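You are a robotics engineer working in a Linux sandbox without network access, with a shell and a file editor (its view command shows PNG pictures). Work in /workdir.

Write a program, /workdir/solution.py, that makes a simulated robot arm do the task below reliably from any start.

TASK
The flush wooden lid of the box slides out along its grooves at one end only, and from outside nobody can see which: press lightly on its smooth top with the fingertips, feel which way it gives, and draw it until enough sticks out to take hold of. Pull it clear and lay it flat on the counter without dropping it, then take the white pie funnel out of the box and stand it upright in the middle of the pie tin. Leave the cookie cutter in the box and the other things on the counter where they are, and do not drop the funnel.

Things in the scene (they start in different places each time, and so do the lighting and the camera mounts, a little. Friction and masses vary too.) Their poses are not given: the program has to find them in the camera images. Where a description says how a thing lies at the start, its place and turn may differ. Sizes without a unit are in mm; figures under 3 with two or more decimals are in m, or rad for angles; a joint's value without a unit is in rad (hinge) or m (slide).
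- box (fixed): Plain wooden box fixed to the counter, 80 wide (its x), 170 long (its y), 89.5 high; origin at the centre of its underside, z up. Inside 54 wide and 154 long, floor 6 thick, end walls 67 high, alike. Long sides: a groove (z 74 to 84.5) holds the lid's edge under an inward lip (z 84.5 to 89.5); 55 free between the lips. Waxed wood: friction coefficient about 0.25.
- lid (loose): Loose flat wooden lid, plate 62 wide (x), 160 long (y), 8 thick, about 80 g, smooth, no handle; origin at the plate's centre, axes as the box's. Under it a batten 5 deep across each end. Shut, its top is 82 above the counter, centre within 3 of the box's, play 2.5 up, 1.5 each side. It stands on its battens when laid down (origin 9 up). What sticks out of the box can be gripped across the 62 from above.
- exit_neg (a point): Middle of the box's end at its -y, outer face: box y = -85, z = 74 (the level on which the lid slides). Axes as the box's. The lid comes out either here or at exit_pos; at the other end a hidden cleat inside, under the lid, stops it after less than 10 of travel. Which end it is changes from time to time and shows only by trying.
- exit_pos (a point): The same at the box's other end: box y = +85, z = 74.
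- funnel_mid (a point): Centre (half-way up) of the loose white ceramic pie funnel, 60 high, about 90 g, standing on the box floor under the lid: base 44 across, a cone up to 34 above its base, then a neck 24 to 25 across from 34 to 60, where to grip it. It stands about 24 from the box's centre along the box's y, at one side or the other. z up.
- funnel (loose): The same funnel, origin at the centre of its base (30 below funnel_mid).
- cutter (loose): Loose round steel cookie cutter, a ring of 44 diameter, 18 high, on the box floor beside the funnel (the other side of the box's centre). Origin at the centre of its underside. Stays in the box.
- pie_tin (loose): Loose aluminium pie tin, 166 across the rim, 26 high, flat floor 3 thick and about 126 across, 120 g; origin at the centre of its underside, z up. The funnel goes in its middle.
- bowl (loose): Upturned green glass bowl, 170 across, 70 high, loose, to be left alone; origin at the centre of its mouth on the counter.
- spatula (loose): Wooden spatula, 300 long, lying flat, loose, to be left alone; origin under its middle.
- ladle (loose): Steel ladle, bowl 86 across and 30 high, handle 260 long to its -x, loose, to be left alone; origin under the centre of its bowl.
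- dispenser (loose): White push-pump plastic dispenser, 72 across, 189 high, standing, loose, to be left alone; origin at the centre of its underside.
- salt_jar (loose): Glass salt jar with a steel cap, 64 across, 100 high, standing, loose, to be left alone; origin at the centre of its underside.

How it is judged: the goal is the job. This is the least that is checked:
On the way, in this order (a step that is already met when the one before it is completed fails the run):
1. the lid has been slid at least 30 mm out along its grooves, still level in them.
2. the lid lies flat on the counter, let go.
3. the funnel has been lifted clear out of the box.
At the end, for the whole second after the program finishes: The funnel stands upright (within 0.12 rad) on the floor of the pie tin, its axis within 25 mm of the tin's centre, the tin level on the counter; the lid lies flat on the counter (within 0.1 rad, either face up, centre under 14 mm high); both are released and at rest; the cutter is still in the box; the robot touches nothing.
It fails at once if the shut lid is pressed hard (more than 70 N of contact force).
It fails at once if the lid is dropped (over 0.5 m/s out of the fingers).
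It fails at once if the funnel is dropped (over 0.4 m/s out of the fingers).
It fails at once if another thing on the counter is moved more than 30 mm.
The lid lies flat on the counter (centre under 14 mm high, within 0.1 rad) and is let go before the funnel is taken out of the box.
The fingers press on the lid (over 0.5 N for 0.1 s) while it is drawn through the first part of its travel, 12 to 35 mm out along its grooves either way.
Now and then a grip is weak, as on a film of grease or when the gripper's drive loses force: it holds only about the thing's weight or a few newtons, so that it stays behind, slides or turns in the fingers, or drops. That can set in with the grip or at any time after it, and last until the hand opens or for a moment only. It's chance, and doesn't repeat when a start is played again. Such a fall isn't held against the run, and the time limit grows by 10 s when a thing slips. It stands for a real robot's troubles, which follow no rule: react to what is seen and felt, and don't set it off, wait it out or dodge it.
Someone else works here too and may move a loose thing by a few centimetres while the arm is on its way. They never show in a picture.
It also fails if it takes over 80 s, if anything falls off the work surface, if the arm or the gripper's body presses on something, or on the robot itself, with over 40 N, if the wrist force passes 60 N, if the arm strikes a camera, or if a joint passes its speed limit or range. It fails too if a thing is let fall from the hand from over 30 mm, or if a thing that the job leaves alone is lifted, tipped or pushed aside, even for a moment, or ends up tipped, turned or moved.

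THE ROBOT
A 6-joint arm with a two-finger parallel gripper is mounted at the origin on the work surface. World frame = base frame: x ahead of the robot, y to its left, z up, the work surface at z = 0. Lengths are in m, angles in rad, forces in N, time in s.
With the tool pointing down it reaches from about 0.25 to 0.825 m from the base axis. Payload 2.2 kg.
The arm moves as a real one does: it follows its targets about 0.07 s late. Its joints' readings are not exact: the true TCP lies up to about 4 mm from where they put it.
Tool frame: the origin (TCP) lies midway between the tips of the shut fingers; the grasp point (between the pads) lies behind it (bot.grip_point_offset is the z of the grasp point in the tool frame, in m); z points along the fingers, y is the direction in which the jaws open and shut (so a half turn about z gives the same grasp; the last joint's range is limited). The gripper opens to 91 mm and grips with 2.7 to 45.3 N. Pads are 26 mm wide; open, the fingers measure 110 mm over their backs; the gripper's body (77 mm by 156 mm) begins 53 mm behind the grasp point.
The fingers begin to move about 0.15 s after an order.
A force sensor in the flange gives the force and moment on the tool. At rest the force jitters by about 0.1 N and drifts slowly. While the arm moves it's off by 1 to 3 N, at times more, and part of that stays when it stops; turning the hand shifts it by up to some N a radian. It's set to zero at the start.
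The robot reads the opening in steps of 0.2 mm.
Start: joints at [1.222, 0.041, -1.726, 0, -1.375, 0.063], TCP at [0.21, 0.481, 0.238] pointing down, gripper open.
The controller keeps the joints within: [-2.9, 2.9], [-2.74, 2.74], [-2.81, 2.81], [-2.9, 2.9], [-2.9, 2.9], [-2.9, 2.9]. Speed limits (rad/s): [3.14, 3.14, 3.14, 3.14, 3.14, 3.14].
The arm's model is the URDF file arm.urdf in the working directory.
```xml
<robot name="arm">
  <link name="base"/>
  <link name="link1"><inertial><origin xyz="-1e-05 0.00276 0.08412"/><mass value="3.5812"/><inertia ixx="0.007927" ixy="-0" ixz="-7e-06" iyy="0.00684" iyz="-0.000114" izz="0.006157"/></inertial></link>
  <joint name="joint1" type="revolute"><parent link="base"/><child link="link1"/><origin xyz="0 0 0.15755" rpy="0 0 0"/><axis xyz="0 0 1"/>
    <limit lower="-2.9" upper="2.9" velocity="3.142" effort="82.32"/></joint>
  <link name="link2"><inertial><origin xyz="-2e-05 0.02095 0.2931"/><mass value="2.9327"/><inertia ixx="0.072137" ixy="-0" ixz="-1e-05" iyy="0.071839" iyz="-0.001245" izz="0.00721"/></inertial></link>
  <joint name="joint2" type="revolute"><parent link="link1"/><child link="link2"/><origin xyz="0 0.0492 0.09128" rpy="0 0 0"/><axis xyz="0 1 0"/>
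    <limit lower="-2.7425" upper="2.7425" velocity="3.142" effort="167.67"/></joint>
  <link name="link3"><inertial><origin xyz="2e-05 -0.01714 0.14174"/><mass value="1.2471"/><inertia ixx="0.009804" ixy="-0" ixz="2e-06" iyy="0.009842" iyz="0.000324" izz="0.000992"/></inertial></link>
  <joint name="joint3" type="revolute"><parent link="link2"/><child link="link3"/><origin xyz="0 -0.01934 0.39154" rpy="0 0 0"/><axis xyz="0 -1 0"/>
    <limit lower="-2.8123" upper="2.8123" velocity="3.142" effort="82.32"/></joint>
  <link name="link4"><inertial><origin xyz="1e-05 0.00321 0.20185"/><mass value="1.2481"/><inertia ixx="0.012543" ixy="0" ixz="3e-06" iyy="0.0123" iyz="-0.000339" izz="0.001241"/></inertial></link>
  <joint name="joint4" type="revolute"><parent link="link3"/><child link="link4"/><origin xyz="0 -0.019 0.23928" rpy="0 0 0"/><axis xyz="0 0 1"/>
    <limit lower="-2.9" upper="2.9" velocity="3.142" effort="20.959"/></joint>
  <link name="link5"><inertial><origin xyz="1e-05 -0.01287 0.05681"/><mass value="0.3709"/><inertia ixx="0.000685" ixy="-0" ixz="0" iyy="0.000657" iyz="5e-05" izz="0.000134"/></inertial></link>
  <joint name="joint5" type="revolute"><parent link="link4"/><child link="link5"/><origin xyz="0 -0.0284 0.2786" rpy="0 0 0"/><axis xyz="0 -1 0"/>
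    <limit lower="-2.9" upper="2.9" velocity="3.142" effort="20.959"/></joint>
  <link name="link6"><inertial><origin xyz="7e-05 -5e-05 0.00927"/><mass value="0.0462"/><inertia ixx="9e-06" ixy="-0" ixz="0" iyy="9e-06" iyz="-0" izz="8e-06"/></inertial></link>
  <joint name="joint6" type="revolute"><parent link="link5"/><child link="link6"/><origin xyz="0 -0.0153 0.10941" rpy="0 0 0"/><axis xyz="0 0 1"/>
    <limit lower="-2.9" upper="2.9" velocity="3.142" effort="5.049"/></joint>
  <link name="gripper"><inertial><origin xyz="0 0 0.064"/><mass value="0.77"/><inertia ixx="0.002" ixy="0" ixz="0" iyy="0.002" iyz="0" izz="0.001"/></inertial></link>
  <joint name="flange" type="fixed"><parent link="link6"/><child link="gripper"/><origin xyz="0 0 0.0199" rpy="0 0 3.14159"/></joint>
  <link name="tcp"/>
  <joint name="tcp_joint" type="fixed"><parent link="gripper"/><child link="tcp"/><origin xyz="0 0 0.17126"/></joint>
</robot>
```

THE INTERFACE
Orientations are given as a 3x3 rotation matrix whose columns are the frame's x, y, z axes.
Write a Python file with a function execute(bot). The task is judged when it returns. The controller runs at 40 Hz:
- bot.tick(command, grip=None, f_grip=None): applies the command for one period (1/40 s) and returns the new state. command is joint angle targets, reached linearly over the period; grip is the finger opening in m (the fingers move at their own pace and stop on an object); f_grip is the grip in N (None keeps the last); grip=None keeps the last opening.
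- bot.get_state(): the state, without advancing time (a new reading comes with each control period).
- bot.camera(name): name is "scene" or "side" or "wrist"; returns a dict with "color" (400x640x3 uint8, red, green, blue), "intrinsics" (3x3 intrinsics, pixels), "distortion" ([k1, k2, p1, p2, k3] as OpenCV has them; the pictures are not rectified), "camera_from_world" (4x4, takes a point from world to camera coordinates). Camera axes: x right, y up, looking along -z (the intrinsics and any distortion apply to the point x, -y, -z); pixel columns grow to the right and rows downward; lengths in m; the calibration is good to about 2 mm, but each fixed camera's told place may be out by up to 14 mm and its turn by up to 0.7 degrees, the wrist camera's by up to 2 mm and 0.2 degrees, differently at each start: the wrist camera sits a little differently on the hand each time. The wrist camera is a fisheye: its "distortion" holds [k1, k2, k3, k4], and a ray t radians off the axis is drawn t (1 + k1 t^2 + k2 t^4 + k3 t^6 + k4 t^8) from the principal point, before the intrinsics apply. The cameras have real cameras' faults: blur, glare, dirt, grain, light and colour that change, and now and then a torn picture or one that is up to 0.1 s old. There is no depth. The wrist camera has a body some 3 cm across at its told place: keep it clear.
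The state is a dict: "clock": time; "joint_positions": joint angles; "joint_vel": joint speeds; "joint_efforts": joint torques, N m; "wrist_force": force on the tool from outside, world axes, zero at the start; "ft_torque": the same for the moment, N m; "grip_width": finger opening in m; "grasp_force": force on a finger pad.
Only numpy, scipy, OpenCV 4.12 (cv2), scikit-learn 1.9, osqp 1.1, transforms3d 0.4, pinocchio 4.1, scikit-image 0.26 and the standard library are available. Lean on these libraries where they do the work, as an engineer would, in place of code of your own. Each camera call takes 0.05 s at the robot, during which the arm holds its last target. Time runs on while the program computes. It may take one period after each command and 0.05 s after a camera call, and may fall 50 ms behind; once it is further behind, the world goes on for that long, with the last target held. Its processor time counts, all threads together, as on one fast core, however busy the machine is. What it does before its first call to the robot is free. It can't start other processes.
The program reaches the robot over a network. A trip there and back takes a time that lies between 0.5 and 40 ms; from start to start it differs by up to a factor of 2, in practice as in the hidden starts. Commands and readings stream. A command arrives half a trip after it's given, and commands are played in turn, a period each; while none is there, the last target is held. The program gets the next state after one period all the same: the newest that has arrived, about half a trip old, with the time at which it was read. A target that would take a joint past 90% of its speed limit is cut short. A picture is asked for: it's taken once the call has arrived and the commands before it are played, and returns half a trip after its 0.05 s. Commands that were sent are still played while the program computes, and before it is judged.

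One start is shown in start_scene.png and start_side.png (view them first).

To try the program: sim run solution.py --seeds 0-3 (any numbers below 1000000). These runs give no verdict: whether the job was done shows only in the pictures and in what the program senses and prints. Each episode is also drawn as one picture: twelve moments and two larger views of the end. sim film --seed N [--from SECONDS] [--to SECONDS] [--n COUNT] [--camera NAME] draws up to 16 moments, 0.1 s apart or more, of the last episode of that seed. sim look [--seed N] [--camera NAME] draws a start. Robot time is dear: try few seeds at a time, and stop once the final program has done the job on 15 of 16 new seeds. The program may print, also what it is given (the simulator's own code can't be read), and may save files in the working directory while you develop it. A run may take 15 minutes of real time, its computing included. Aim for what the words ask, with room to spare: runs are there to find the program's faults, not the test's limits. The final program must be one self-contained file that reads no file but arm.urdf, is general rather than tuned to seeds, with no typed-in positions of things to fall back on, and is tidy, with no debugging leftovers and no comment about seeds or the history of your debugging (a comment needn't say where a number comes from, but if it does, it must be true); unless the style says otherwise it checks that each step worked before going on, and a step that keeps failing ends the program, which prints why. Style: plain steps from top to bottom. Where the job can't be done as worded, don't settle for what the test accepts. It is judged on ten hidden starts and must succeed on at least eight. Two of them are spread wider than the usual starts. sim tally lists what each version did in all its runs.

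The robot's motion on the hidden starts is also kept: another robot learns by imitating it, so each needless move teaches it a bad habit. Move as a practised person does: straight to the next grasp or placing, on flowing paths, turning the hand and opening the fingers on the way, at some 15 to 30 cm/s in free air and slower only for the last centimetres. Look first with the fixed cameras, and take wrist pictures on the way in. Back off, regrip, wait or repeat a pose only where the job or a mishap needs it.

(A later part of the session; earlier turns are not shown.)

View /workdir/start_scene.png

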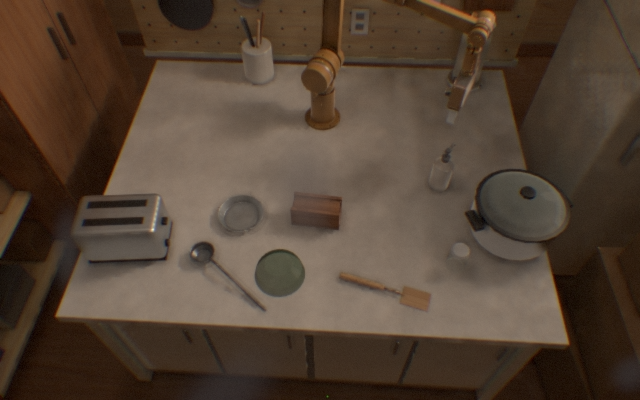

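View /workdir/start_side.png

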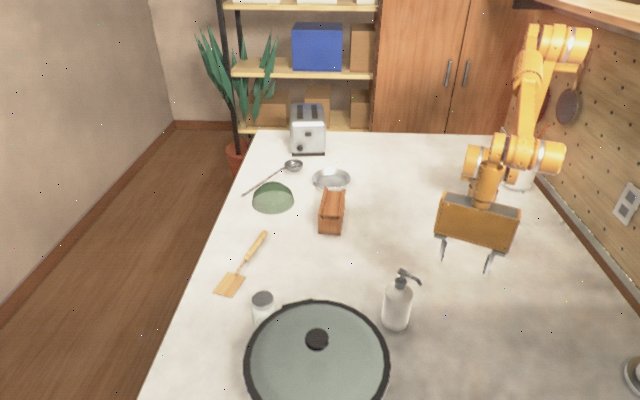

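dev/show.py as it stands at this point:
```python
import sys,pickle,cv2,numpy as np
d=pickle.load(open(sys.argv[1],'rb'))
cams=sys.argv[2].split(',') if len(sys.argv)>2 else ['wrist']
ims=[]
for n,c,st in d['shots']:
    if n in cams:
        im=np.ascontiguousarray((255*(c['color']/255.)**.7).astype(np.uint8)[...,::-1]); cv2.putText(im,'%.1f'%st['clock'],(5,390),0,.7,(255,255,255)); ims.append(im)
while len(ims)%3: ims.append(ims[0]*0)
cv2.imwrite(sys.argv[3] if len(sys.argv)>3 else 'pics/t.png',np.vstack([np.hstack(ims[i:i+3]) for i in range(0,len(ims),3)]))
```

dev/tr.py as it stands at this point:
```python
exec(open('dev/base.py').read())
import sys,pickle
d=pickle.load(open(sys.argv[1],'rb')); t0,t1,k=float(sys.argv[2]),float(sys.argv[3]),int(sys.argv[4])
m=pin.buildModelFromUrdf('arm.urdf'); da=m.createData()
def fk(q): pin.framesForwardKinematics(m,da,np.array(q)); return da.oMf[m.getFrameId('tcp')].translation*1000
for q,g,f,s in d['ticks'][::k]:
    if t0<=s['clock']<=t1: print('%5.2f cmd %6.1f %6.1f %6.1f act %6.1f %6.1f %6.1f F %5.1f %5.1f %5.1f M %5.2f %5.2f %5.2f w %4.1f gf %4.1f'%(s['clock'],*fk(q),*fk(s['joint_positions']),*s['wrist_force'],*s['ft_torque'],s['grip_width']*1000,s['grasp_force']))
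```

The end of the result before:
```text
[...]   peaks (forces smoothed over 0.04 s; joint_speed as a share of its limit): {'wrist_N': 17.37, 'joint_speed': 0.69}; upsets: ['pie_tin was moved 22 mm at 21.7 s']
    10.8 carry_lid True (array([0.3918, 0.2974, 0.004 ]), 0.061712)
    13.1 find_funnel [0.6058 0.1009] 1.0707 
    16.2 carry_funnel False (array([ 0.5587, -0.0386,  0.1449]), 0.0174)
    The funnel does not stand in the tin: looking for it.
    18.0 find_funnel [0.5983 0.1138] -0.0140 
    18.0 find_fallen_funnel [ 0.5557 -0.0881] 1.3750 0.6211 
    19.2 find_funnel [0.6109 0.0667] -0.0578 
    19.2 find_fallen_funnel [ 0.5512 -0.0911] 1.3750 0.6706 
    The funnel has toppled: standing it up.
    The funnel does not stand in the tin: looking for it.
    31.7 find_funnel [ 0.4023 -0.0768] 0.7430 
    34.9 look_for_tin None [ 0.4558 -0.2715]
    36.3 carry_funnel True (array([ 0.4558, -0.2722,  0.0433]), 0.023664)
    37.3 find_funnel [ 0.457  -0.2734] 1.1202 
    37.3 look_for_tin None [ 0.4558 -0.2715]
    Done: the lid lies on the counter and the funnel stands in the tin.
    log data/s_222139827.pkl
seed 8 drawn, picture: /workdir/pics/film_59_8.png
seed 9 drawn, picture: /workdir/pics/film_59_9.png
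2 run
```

```bash
cd /workdir; sim film --seed 9 --from 19.5 --to 32 --n 16 --camera scene; python dev/show.py data/s_222122108.pkl wrist;  python dev/tr.py data/s_222122108.pkl 19 25 6
```

View /workdir/pics/t.png

```text
picture: /workdir/pics/part_0_9.png
19.01 cmd  582.7   13.3  104.2 act  574.8    9.0  106.9 F  -1.5   4.2   0.9 M  0.01 -0.02 -0.06 w 55.9 gf  0.0
19.16 cmd  586.6   16.2   91.3 act  585.8   16.5   97.8 F  -1.3   3.7   0.4 M  0.01 -0.05 -0.04 w 55.9 gf  0.0
19.31 cmd  586.6   16.2   76.4 act  590.7   17.3   87.3 F  -0.7   3.9   0.7 M -0.02 -0.04 -0.04 w 55.9 gf  0.0
19.46 cmd  586.6   16.2   61.5 act  589.7   17.2   71.8 F  -2.0   4.2   0.3 M -0.02 -0.00 -0.05 w 55.9 gf  0.0
19.61 cmd  586.6   16.2   47.8 act  587.7   17.0   55.1 F  -1.9   5.1  -0.1 M  0.00 -0.00 -0.05 w 55.9 gf  0.0
19.76 cmd  586.6   16.2   42.9 act  586.5   16.9   43.8 F  -1.4   3.3  -0.5 M -0.01 -0.02 -0.04 w 55.9 gf  0.0
19.91 cmd  586.6   16.1   42.7 act  586.5   16.9   42.4 F  -1.9   3.4  -0.1 M -0.05 -0.00 -0.04 w 45.7 gf  0.1
20.06 cmd  586.6   16.0   42.6 act  586.5   16.9   42.3 F  -2.2   3.9  -1.6 M -0.02 -0.02 -0.04 w 31.8 gf 18.8
20.21 cmd  587.0   16.0   44.5 act  586.5   16.9   42.3 F  -1.7   3.9  -1.4 M -0.01 -0.02 -0.05 w 31.8 gf 18.8
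20.36 cmd  589.0   16.2   60.7 act  584.2   16.6   43.8 F  -1.6   2.8  -2.2 M -0.00 -0.03 -0.02 w 31.8 gf 18.7
20.51 cmd  589.6   16.3   86.5 act  585.3   16.3   66.9 F  -2.3   3.6  -1.4 M -0.01 -0.04 -0.03 w 31.8 gf 18.8
20.66 cmd  589.6   16.3  113.0 act  587.0   16.3   95.3 F  -1.5   4.2  -1.4 M -0.01 -0.04 -0.04 w 31.8 gf 18.8
20.81 cmd  589.2   15.7  139.0 act  587.1   16.3  121.7 F  -1.7   4.0  -1.3 M -0.01 -0.02 -0.03 w 31.8 gf 18.8
20.96 cmd  580.3    0.3  153.1 act  585.6   11.9  145.5 F  -1.4   4.3  -1.1 M  0.08 -0.02 -0.05 w 31.8 gf 18.8
21.11 cmd  560.8  -33.1  152.6 act  575.9  -13.9  157.9 F  -1.4   4.3  -0.4 M -0.00 -0.04 -0.03 w 31.8 gf 18.8
21.26 cmd  540.6  -68.0  150.9 act  552.6  -49.9  155.3 F  -1.2   2.8  -1.5 M -0.01  0.01 -0.05 w 31.8 gf 18.8
21.41 cmd  520.6 -103.1  146.3 act  532.5  -85.2  152.9 F  -1.1   4.0  -1.1 M  0.01 -0.02 -0.05 w 31.8 gf 18.8
21.56 cmd  501.1 -138.4  138.3 act  512.9 -120.5  146.5 F  -2.0   3.9  -0.6 M -0.02 -0.03 -0.04 w 31.8 gf 18.8
21.71 cmd  481.6 -173.7  130.1 act  493.1 -155.9  138.1 F  -2.3   4.3  -0.9 M -0.01 -0.02 -0.05 w 31.8 gf 18.8
21.86 cmd  462.0 -209.0  121.8 act  473.6 -191.3  129.8 F  -2.3   3.3  -0.8 M -0.01 -0.02 -0.04 w 31.8 gf 18.8
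22.01 cmd  442.5 -244.3  113.6 act  454.1 -226.8  122.3 F  -0.8   3.8  -1.0 M -0.00 -0.03 -0.05 w 31.8 gf 18.8
22.16 cmd  423.0 -279.6  105.3 act  435.2 -262.6  116.6 F  -0.5   3.1  -1.5 M -0.01 -0.01 -0.02 w 31.8 gf 18.8
22.31 cmd  405.1 -311.9   97.8 act  415.0 -297.4  107.8 F  -1.0   3.3  -1.3 M -0.04 -0.00 -0.04 w 31.8 gf 18.8
22.46 cmd  398.7 -323.5   95.0 act  398.4 -320.4   98.8 F  -1.5   3.1  -1.7 M -0.12  0.03 -0.05 w 31.8 gf 18.8
22.61 cmd  398.6 -323.7   95.0 act  396.4 -323.6   95.7 F  -1.1   3.3  -0.9 M -0.03 -0.02 -0.04 w 31.8 gf 18.8
22.82 cmd  398.6 -323.4   92.6 act  396.7 -323.8   94.4 F  -1.6   3.2  -0.4 M -0.01  0.02 -0.05 w 31.8 gf 18.8
22.97 cmd  398.5 -321.7   79.9 act  400.2 -324.9   90.3 F  -2.0   3.8  -0.1 M -0.01  0.01 -0.03 w 31.8 gf 18.8
23.12 cmd  398.5 -319.9   65.3 act  402.1 -323.4   76.0 F  -1.1   3.9  -0.8 M -0.02 -0.03 -0.06 w 31.8 gf 18.8
23.27 cmd  398.5 -319.6   55.8 act  399.5 -320.2   60.8 F  -1.4   3.8  -1.1 M -0.00 -0.01 -0.04 w 31.8 gf 18.8
23.42 cmd  398.5 -319.6   48.3 act  399.2 -319.9   52.2 F  -1.7   3.6  -0.9 M -0.02 -0.04 -0.05 w 31.8 gf 18.8
23.57 cmd  398.5 -319.6   44.1 act  398.8 -319.6   45.9 F  -1.4   3.1  -0.8 M -0.00 -0.02 -0.05 w 31.8 gf 18.8
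23.72 cmd  398.5 -319.6   41.1 act  398.8 -319.6   42.7 F  -1.9   3.6  -0.9 M -0.02 -0.03 -0.05 w 31.8 gf 18.8
23.87 cmd  398.5 -319.6   38.1 act  398.7 -319.6   39.8 F  -1.8   3.4  -0.8 M -0.00 -0.03 -0.04 w 31.8 gf 18.8
24.02 cmd  398.5 -319.6   35.1 act  398.6 -319.5   36.6 F  -1.4   2.9  -0.8 M -0.00 -0.03 -0.02 w 31.8 gf 18.8
24.17 cmd  398.5 -319.6   32.1 act  398.6 -319.5   33.6 F  -1.4   3.0  -0.9 M -0.01 -0.02 -0.04 w 31.8 gf 18.8
24.32 cmd  398.5 -319.6   29.1 act  398.6 -319.5   30.6 F  -1.4   3.7  -0.7 M -0.01 -0.02 -0.05 w 31.8 gf 18.8
24.47 cmd  398.5 -319.6   26.2 act  398.6 -319.5   27.6 F  -0.7   4.0  -0.3 M  0.02 -0.03 -0.06 w 31.8 gf 18.8
24.62 cmd  398.5 -319.6   25.1 act  398.4 -319.7   25.4 F  -0.8   3.7   0.5 M  0.00  0.01 -0.05 w 37.1 gf  0.0
24.77 cmd  398.5 -319.6   26.5 act  398.5 -319.7   25.2 F  -1.2   3.4   0.8 M -0.01 -0.02 -0.05 w 52.4 gf  0.0
24.92 cmd  398.5 -319.6   43.2 act  397.2 -318.8   27.5 F  -1.1   3.5  -1.1 M -0.01 -0.02 -0.05 w 55.9 gf  0.0
```

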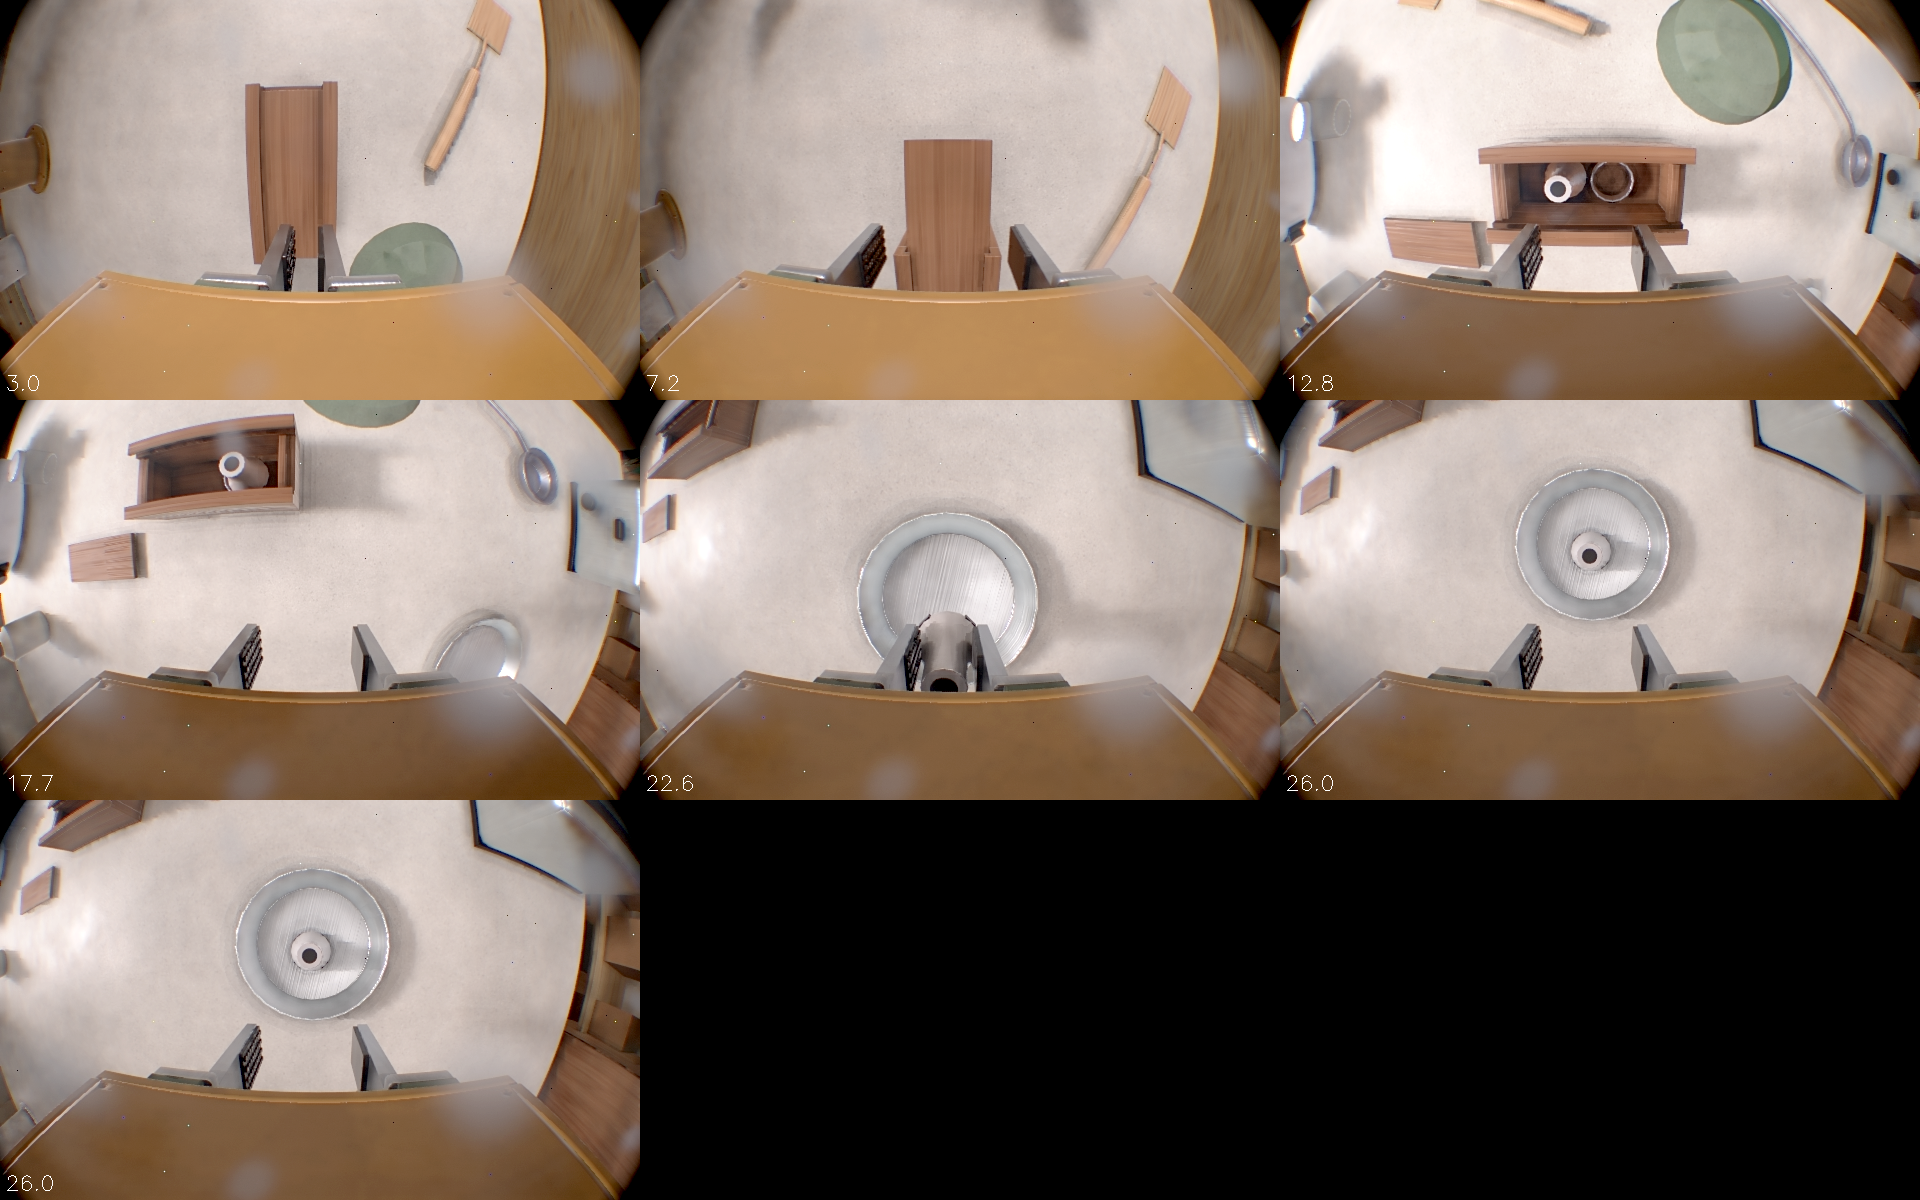

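View /workdir/pics/part_0_9.png

```bash
cd /workdir; python dev/tr.py data/s_222139827.pkl 20.5 30.5 6; cat -n solution.py | sed -n 1,175p
```

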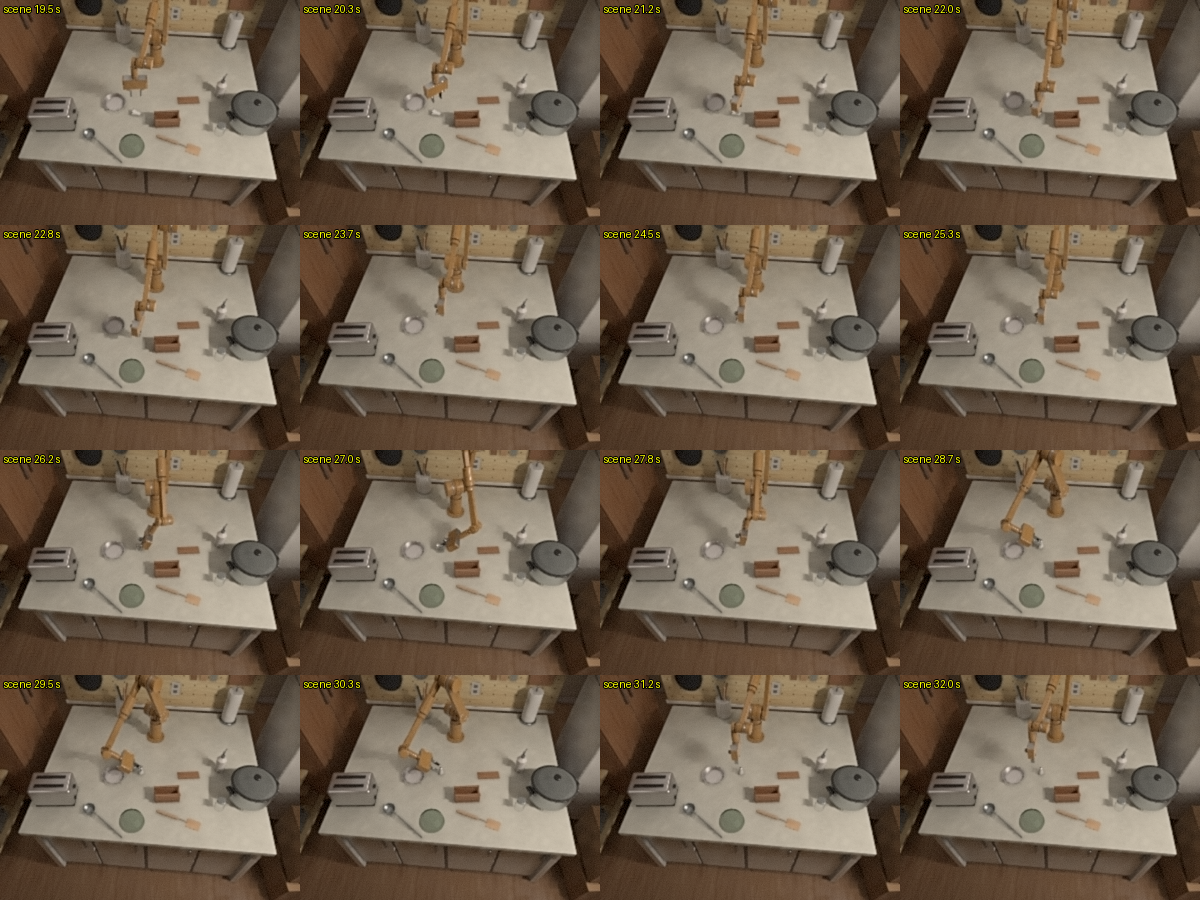

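```text
20.57 cmd  547.5  -76.4  115.2 act  541.5  -81.1  119.0 F  -0.3   0.0   0.0 M  0.00  0.00 -0.00 w 50.1 gf  0.0
20.73 cmd  553.9  -73.8  103.4 act  550.6  -77.6  111.0 F   0.1   0.3  -0.8 M  0.00 -0.04  0.03 w 50.1 gf  0.0
20.88 cmd  554.7  -73.5   83.2 act  557.1  -76.3   97.2 F  -0.4   0.1   0.2 M -0.01  0.02 -0.01 w 50.1 gf  0.0
21.02 cmd  554.7  -73.5   64.9 act  558.5  -75.5   77.0 F   0.6  -0.1  -0.4 M -0.01 -0.01  0.01 w 50.1 gf  0.0
21.18 cmd  554.7  -73.5   59.4 act  555.2  -74.2   61.1 F  -0.4   0.3  -2.1 M  0.01 -0.02 -0.01 w 50.1 gf  0.0
21.32 cmd  554.7  -73.5   51.3 act  555.8  -73.6   57.7 F   0.0  -0.0  -0.2 M  0.00 -0.01 -0.00 w 50.1 gf  0.0
21.48 cmd  554.7  -73.5   37.2 act  555.6  -73.4   45.7 F  -0.8   0.2  -0.5 M -0.00 -0.02 -0.01 w 50.1 gf  0.0
21.62 cmd  554.7  -73.5   22.8 act  554.6  -73.3   30.0 F  -0.5   0.5  -1.1 M  0.01 -0.01 -0.02 w 50.1 gf  0.0
21.77 cmd  554.7  -73.5    9.6 act  554.6  -73.3   15.6 F  -0.1  -0.1  -0.3 M -0.00 -0.01 -0.01 w 50.1 gf  0.0
21.93 cmd  554.7  -73.5    4.9 act  554.1  -73.3    5.3 F  -0.4   0.9  -0.9 M  0.00 -0.01 -0.01 w 50.1 gf  0.0
22.07 cmd  554.6  -73.5    4.8 act  554.3  -73.3    4.1 F  -0.1   0.2  -0.9 M  0.02 -0.00  0.00 w 39.7 gf  0.0
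22.23 cmd  554.6  -73.5    4.8 act  554.3  -73.3    4.1 F  -0.2   0.2  -0.8 M -0.02  0.01  0.02 w 24.1 gf 20.0
22.38 cmd  554.6  -73.5    6.0 act  554.3  -73.3    4.1 F  -0.2   0.3  -0.7 M -0.01 -0.05 -0.01 w 24.1 gf 19.9
22.52 cmd  554.6  -73.5   22.1 act  553.5  -73.2    7.1 F   0.6   0.1  -2.5 M  0.01 -0.02 -0.03 w 24.1 gf 19.9
22.68 cmd  554.6  -73.5   50.2 act  549.0  -72.9   28.9 F  -0.1   0.3  -2.6 M  0.02 -0.00 -0.00 w 24.1 gf 19.9
22.82 cmd  554.7  -73.5   78.9 act  549.9  -72.9   58.5 F  -0.4  -0.2  -0.9 M  0.04 -0.02  0.00 w 24.1 gf 19.9
22.98 cmd  548.8  -73.1  103.4 act  549.8  -72.9   86.8 F   0.1   1.0  -2.7 M  0.02 -0.06 -0.00 w 24.1 gf 19.9
23.12 cmd  517.6  -71.4  110.0 act  540.8  -72.3  109.3 F   2.0  -1.1  -0.3 M  0.02 -0.17  0.02 w 24.1 gf 19.9
23.27 cmd  477.3  -69.2  110.0 act  500.2  -69.3  110.9 F  -0.0  -0.2  -1.1 M  0.01  0.01 -0.00 w 24.1 gf 19.9
23.43 cmd  437.0  -67.0  110.0 act  458.7  -66.3  110.6 F   0.1  -0.0  -1.7 M  0.05  0.01  0.01 w 24.1 gf 19.9
23.57 cmd  405.9  -65.3  104.9 act  420.9  -63.7  110.0 F  -0.8  -0.4   0.0 M  0.04  0.07  0.00 w 24.1 gf 19.9
23.73 cmd  400.0  -65.0   86.0 act  401.7  -62.7   99.4 F  -0.8   1.0  -1.8 M  0.04  0.07 -0.00 w 24.1 gf 19.9
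23.88 cmd  400.0  -65.0   63.8 act  401.8  -63.1   79.2 F   0.3  -0.1  -0.9 M  0.02  0.01 -0.01 w 24.1 gf 19.9
24.02 cmd  400.0  -65.0   41.8 act  401.8  -63.2   56.6 F   0.1   0.6  -0.9 M  0.01  0.02 -0.00 w 24.1 gf 19.9
24.18 cmd  400.0  -65.0   26.9 act  401.5  -63.3   35.8 F  -0.0   1.0  -1.8 M  0.02 -0.01 -0.01 w 24.1 gf 19.9
24.32 cmd  400.0  -65.0   24.6 act  400.5  -63.8   26.1 F   0.2   0.8  -1.6 M  0.02  0.01 -0.00 w 24.1 gf 19.9
24.48 cmd  400.0  -65.0   22.3 act  401.0  -64.5   24.8 F   0.3   0.5  -1.1 M  0.03 -0.01 -0.01 w 24.1 gf 19.9
24.62 cmd  400.0  -65.0   19.3 act  400.5  -64.8   21.5 F  -0.2   0.4  -1.6 M  0.01  0.01  0.00 w 24.1 gf 19.9
24.77 cmd  400.0  -65.0   16.4 act  400.1  -65.1   18.1 F   0.4   0.7  -0.7 M  0.02  0.02 -0.01 w 24.1 gf 19.9
24.93 cmd  400.0  -65.0   13.4 act  400.0  -65.1   15.0 F  -1.1   0.5  -1.6 M  0.03 -0.01 -0.02 w 24.1 gf 19.9
25.07 cmd  400.0  -65.0   10.4 act  400.0  -65.1   12.0 F  -0.9   0.4  -1.6 M  0.02 -0.01 -0.01 w 24.1 gf 19.9
25.23 cmd  400.0  -65.0    7.5 act  400.0  -65.1    9.0 F  -0.6   0.7  -1.5 M  0.02 -0.01 -0.02 w 24.1 gf 19.9
25.38 cmd  400.0  -65.0    4.5 act  400.0  -65.1    6.0 F  -0.2   1.0  -1.4 M  0.02  0.00 -0.01 w 24.1 gf 19.9
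25.52 cmd  400.0  -65.0    2.3 act  400.1  -65.1    3.7 F  -2.3   2.2  16.3 M  0.30  0.52 -0.04 w 24.1 gf 19.9
25.68 cmd  399.7  -64.8    2.7 act  400.1  -65.1    2.8 F   0.3   0.2   0.1 M  0.00 -0.02 -0.00 w 31.8 gf  0.0
25.82 cmd  399.7  -65.0    2.9 act  399.9  -65.3    2.7 F  -0.3   0.5  -0.4 M  0.01 -0.03 -0.01 w 39.7 gf  0.0
25.98 cmd  399.8  -66.5    4.6 act  398.3  -67.9    1.5 F  -0.2   0.2  -0.2 M -0.00  0.00 -0.02 w 39.9 gf  0.0
26.12 cmd  399.9  -68.7    7.1 act  400.9  -69.7    5.5 F   0.3   0.2  -0.8 M  0.15 -0.04  0.01 w 39.9 gf  0.0
26.27 cmd  399.9  -70.9    9.5 act  400.9  -70.5    8.3 F   0.1   0.6  -0.4 M  0.30 -0.06  0.02 w 39.9 gf  0.0
26.43 cmd  400.0  -72.7   11.5 act  394.5  -74.2    6.9 F  -0.1   0.8  -1.6 M  0.42  0.02 -0.03 w 39.9 gf  0.0
26.57 cmd  400.0  -73.0   11.8 act  394.5  -74.6    7.0 F  -3.9   6.9   6.2 M  0.43  0.36 -0.37 w 39.9 gf  3.8
26.73 cmd  400.2  -73.3   11.5 act  395.1  -74.8    7.5 F  -0.4  -0.0  -1.2 M  0.42 -0.06  0.00 w 36.9 gf  0.2
26.88 cmd  400.8  -74.4   10.4 act  397.6  -74.3    8.9 F  -0.3   1.2  -1.9 M  0.59 -0.03 -0.02 w 24.4 gf 18.0
27.02 cmd  400.8  -74.5   11.5 act  399.9  -74.4    9.8 F  -1.3   0.7  -1.6 M  0.60 -0.02 -0.01 w 24.4 gf 18.0
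27.18 cmd  400.5  -73.9   21.5 act  399.9  -75.2   13.2 F  -1.0   0.4  -3.2 M  0.67  0.00 -0.03 w 24.4 gf 18.0
27.32 cmd  400.1  -73.1   33.5 act  401.0  -73.7   26.9 F  -0.3   1.2  -2.2 M  0.70 -0.02  0.02 w 24.4 gf 18.0
27.48 cmd  400.0  -73.0   38.2 act  404.7  -71.5   38.8 F   0.6   1.0  -1.3 M  0.57 -0.02  0.01 w 24.4 gf 18.0
27.62 cmd  400.0  -73.0   41.1 act  404.0  -72.4   43.6 F   1.2   0.8  -0.4 M  0.37 -0.08  0.04 w 24.4 gf 18.0
27.77 cmd  400.0  -73.0   44.1 act  396.9  -73.8   42.8 F  -0.5   1.1  -2.4 M  0.23  0.01 -0.03 w 24.4 gf 17.9
27.93 cmd  400.0  -73.0   47.0 act  399.1  -73.4   46.5 F  -0.8  -0.5  -1.8 M  0.03 -0.04 -0.00 w 24.4 gf 18.0
28.07 cmd  400.0  -73.0   49.9 act  399.9  -73.7   51.2 F  -1.0   0.0  -1.6 M -0.15 -0.01 -0.01 w 24.4 gf 18.0
28.23 cmd  400.0  -73.0   52.9 act  399.8  -73.9   54.0 F  -0.9  -0.1  -1.6 M -0.31  0.01 -0.01 w 24.4 gf 18.0
28.38 cmd  400.0  -73.0   55.8 act  399.7  -74.1   56.7 F   0.1   0.3  -0.9 M -0.50  0.01 -0.00 w 24.4 gf 18.0
28.52 cmd  400.0  -73.0   57.8 act  399.8  -74.6   58.2 F   0.2  -0.0  -2.4 M -0.64 -0.02 -0.01 w 24.4 gf 18.0
28.68 cmd  400.0  -73.0   58.0 act  399.4  -74.7   57.4 F  -0.2  -0.2  -2.2 M -0.72  0.01  0.00 w 24.4 gf 18.0
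28.82 cmd  400.0  -73.0   57.9 act  399.6  -73.8   58.2 F  -0.5   0.1  -1.8 M -0.68  0.01  0.00 w 24.4 gf 18.0
28.98 cmd  400.0  -73.0   54.3 act  399.8  -73.7   58.3 F   0.0   0.2  -1.5 M -0.64 -0.02 -0.02 w 24.4 gf 18.0
29.12 cmd  400.0  -73.0   47.2 act  399.0  -72.8   52.7 F   0.4  -0.4  -1.3 M -0.69 -0.02  0.00 w 24.4 gf 18.0
29.27 cmd  400.0  -73.0   43.1 act  399.3  -73.0   45.4 F  -0.2   0.0  -1.1 M -0.69 -0.00 -0.00 w 24.4 gf 18.0
29.43 cmd  400.0  -73.0   40.1 act  399.8  -73.3   41.9 F  -0.3   0.2  -1.6 M -0.68 -0.00  0.02 w 24.4 gf 18.0
29.57 cmd  400.0  -73.0   37.1 act  399.9  -73.4   38.8 F  -0.2  -0.8  -1.0 M -0.71  0.01  0.00 w 24.4 gf 18.0
29.73 cmd  399.9  -73.1   36.3 act  400.4  -72.9   37.1 F  -2.6  -1.0   9.3 M  0.84  0.17  0.32 w 24.4 gf 18.5
29.88 cmd  399.6  -73.1   37.9 act  400.5  -73.0   36.8 F  -0.4  -0.3  -0.3 M -0.56 -0.00 -0.02 w 27.4 gf  0.0
30.02 cmd  399.6  -73.6   38.4 act  400.5  -73.0   36.8 F  -0.4   0.1  -0.2 M -0.52  0.01  0.00 w 42.7 gf  0.0
30.18 cmd  399.7  -84.3   45.9 act  400.4  -74.2   38.3 F   0.5   1.4  -0.6 M -0.53 -0.01 -0.03 w 55.0 gf  0.0
30.32 cmd  400.1 -107.4   62.3 act  400.0  -92.2   52.1 F   1.0   1.0  -1.4 M -0.49 -0.01 -0.01 w 55.9 gf  0.0
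30.48 cmd  400.4 -123.9   78.3 act  401.2 -117.0   69.1 F  -0.0  -0.9  -0.6 M -0.57 -0.01 -0.02 w 55.9 gf  0.0
     1	"""Slide the lid off the box, lay it down, and stand the pie funnel in the pie tin."""
     2	from collections import deque
     3	from contextlib import contextmanager
     4	from dataclasses import dataclass
     5	
     6	import cv2
     7	import numpy as np
     8	import pinocchio as pin
     9	from scipy import ndimage
    10	from scipy.optimize import least_squares
    11	from scipy.spatial.transform import Rotation
    12	
    13	cv2.setNumThreads(1)
    14	
    15	DT = 1 / 40
    16	FAST, TURN_RATE = 0.28, 1.5           # m/s and rad/s in free air
    17	UP = np.array([0.0, 0.0, 1.0])
    18	
    19	# Solids are unions of blocks, each given by its low and high corner.
    20	BOX = np.array([[[-40, -85, 0], [40, 85, 67]],
    21	                [[-40, -85, 0], [-27.5, 85, 89.5]],
    22	                [[27.5, -85, 0], [40, 85, 89.5]]]) / 1000
    23	LID = np.array([[[-31, -80, -4], [31, 80, 4]]]) / 1000
    24	BOX_END, BOX_TOP, LID_TOP, LID_LENGTH, LID_WIDTH = 0.085, 0.0895, 0.082, 0.160, 0.062
    25	LID_MIDDLE, LID_LAID = 0.078, 0.009   # height of the plate's centre in the grooves, on the counter
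    26	SHUT_BOX = np.vstack([BOX, LID + [0, 0, LID_MIDDLE]])
    27	BOX_FLOOR, TIN_FLOOR, TIN_RADIUS = 0.006, 0.003, 0.083
    28	FUNNEL_HEIGHT, NECK_WIDTH = 0.060, 0.0245
    29	TOPPLED = 1.74                        # rad from upright when the funnel rests on its rim and neck
    30	
    31	# Places along the box, from its centre.
    32	STROKE_END = 0.076                    # the fingertips press no farther out than this
    33	LID_GRIP = 0.106                      # the pads are clear of the box's end here
    34	TIP_WANTED, TIP_ENOUGH = 0.170, 0.135  # where the lid's leading end should get to
    35	LID_CLEAR = 0.185                     # the lid's centre when it is well out of the grooves
    36	
    37	LID_DEPTH = 0.005                     # the fingertips grip this far below the plate's centre
    38	NECK_GRIP = 0.038                     # and this far above the funnel's base
    39	LID_SQUEEZE, NECK_SQUEEZE = 30, 20    # N
    40	
    41	
    42	class Failure(Exception):
    43	    """A step that could not be made to work."""
    44	
    45	
    46	def rotation(yaw, pitch=0.0, roll=0.0):
    47	    return Rotation.from_euler("ZYX", [yaw, pitch, roll]).as_matrix()
    48	
    49	
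    50	def heading(yaw):
    51	    return np.array([np.cos(yaw), np.sin(yaw)])
    52	
    53	
    54	def nearest(angle, wanted):
    55	    """The angle, give or take half turns, that lies nearest to the wanted one."""
    56	    return wanted + (angle - wanted + np.pi / 2) % np.pi - np.pi / 2
    57	
    58	
    59	def placed(x, y, yaw):
    60	    return pin.SE3(rotation(yaw), np.array([x, y, 0.0]))
    61	
    62	
    63	def yaw_of(frame):
    64	    return np.arctan2(frame.rotation[1, 0], frame.rotation[0, 0])
    65	
    66	
    67	def to_world(frame, points):
    68	    return np.asarray(points, float) @ frame.rotation.T + frame.translation
    69	
    70	
    71	def to_local(frame, points):
    72	    return (np.asarray(points, float) - frame.translation) @ frame.rotation
    73	
    74	
    75	# ---------------------------------------------------------------- motion
    76	
    77	class Arm:
    78	    """Streams hand poses (x, y, z, yaw, tilt). Straight moves pass through a smoothing
    79	    window, so that one flows into the next unless the arm is told to settle."""
    80	
    81	    WINDOW = np.hanning(16)[1:-1] / np.hanning(16).sum()
    82	    COMPLIANCE = 3e-5                 # m per N and period
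    83	
    84	    def __init__(self, bot):
    85	        self.model = pin.buildModelFromUrdf("arm.urdf")
    86	        self.data = self.model.createData()
    87	        self.tcp = self.model.getFrameId("tcp")
    88	        self.bot = bot
    89	        self.state = bot.get_state()
    90	        self.q = np.array(self.state["joint_positions"])
    91	        hand = self.hand()
    92	        self.pose = np.r_[hand.translation, yaw_of(hand), 0]
    93	        self.path = deque([self.pose] * len(self.WINDOW), len(self.WINDOW))
    94	        self.forces = deque([self.state["wrist_force"]], 6)
    95	        self.zero = np.zeros(3)
    96	        self.opening = self.squeeze = self.soft = None
    97	        self.give = np.zeros(5)
    98	
    99	    def hand(self, q=None):
   100	        q = np.array(self.state["joint_positions"]) if q is None else q
   101	        pin.framesForwardKinematics(self.model, self.data, q)
   102	        return self.data.oMf[self.tcp].copy()
   103	
   104	    @property
   105	    def position(self):
   106	        return self.hand().translation
   107	
   108	    @property
   109	    def width(self):
   110	        return self.state["grip_width"]
   111	
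   112	    @property
   113	    def firm(self):
   114	        return self.state["grasp_force"] > 0.4 * self.squeeze
   115	
   116	    @property
   117	    def force(self):
   118	        return self.forces[-1] - self.zero
   119	
   120	    def holds(self, width):
   121	        return self.width > width - 0.005
   122	
   123	    def tare(self):
   124	        self.zero = np.mean(self.forces, 0)
   125	
   126	    def fingers(self, opening, squeeze=20):
   127	        self.opening, self.squeeze = opening, squeeze
   128	
   129	    def step(self, pose):
   130	        self.path.append(pose)
   131	        if self.soft:
   132	            axes, press = self.soft
   133	            self.give[:3] += np.clip(self.COMPLIANCE * axes @ (self.force - press * UP), -4e-4, 4e-4)
   134	        self.pose = self.WINDOW @ np.array(self.path) + self.give
   135	        goal = pin.SE3(rotation(*self.pose[3:], np.pi), self.pose[:3])
   136	        for _ in range(3):
   137	            error = pin.log6(self.hand(self.q).actInv(goal)).vector
   138	            jac = pin.computeFrameJacobian(self.model, self.data, self.q, self.tcp)
   139	            self.q = self.q + np.linalg.solve(jac.T @ jac + 1e-5 * np.eye(6), jac.T @ error)
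   140	        if np.any(np.abs(self.q) > self.model.upperPositionLimit - 0.02) or np.abs(error).max() > 0.005:
   141	            raise Failure("the next pose is out of the arm's reach")
   142	        self.state = self.bot.tick(self.q, self.opening, self.squeeze)
   143	        self.forces.append(self.state["wrist_force"])
   144	
   145	    def move(self, point, speed=FAST, yaw=None, tilt=None, until=None):
   146	        """Head for a point. Stops short and returns True as soon as until() holds."""
   147	        start = self.path[-1]
   148	        goal = np.r_[point, start[3] if yaw is None else yaw, start[4] if tilt is None else tilt]
   149	        change = np.abs(goal - start)
   150	        duration = max(np.linalg.norm(change[:3]) / speed, change[3:].max() / TURN_RATE)
   151	        return self.follow(np.linspace(start, goal, int(np.ceil(duration / DT)) + 1)[1:], until)
   152	
   153	    def settle(self, periods=17, until=None):
   154	        return self.follow([self.path[-1]] * periods, until)
   155	
   156	    def follow(self, poses, until):
   157	        for pose in poses:
   158	            self.step(pose)
   159	            if until and until():
   160	                self.path.extend([self.pose - self.give] * len(self.path))
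   161	                return True
   162	        return False
   163	
   164	    @contextmanager
   165	    def yielding(self, stiff_axis, press=0.0):
   166	        """Give way to forces across stiff_axis, while pressing down with the given force."""
   167	        self.soft = np.eye(3) - np.outer(stiff_axis, stiff_axis), press
   168	        yield
   169	        self.path.extend([pose + self.give for pose in self.path])
   170	        self.soft, self.give = None, np.zeros(5)
   171	
   172	    def look(self, name="wrist"):
   173	        return View(self.bot.camera(name), name == "wrist", self.hand(), self.width)
   174	
   175
```

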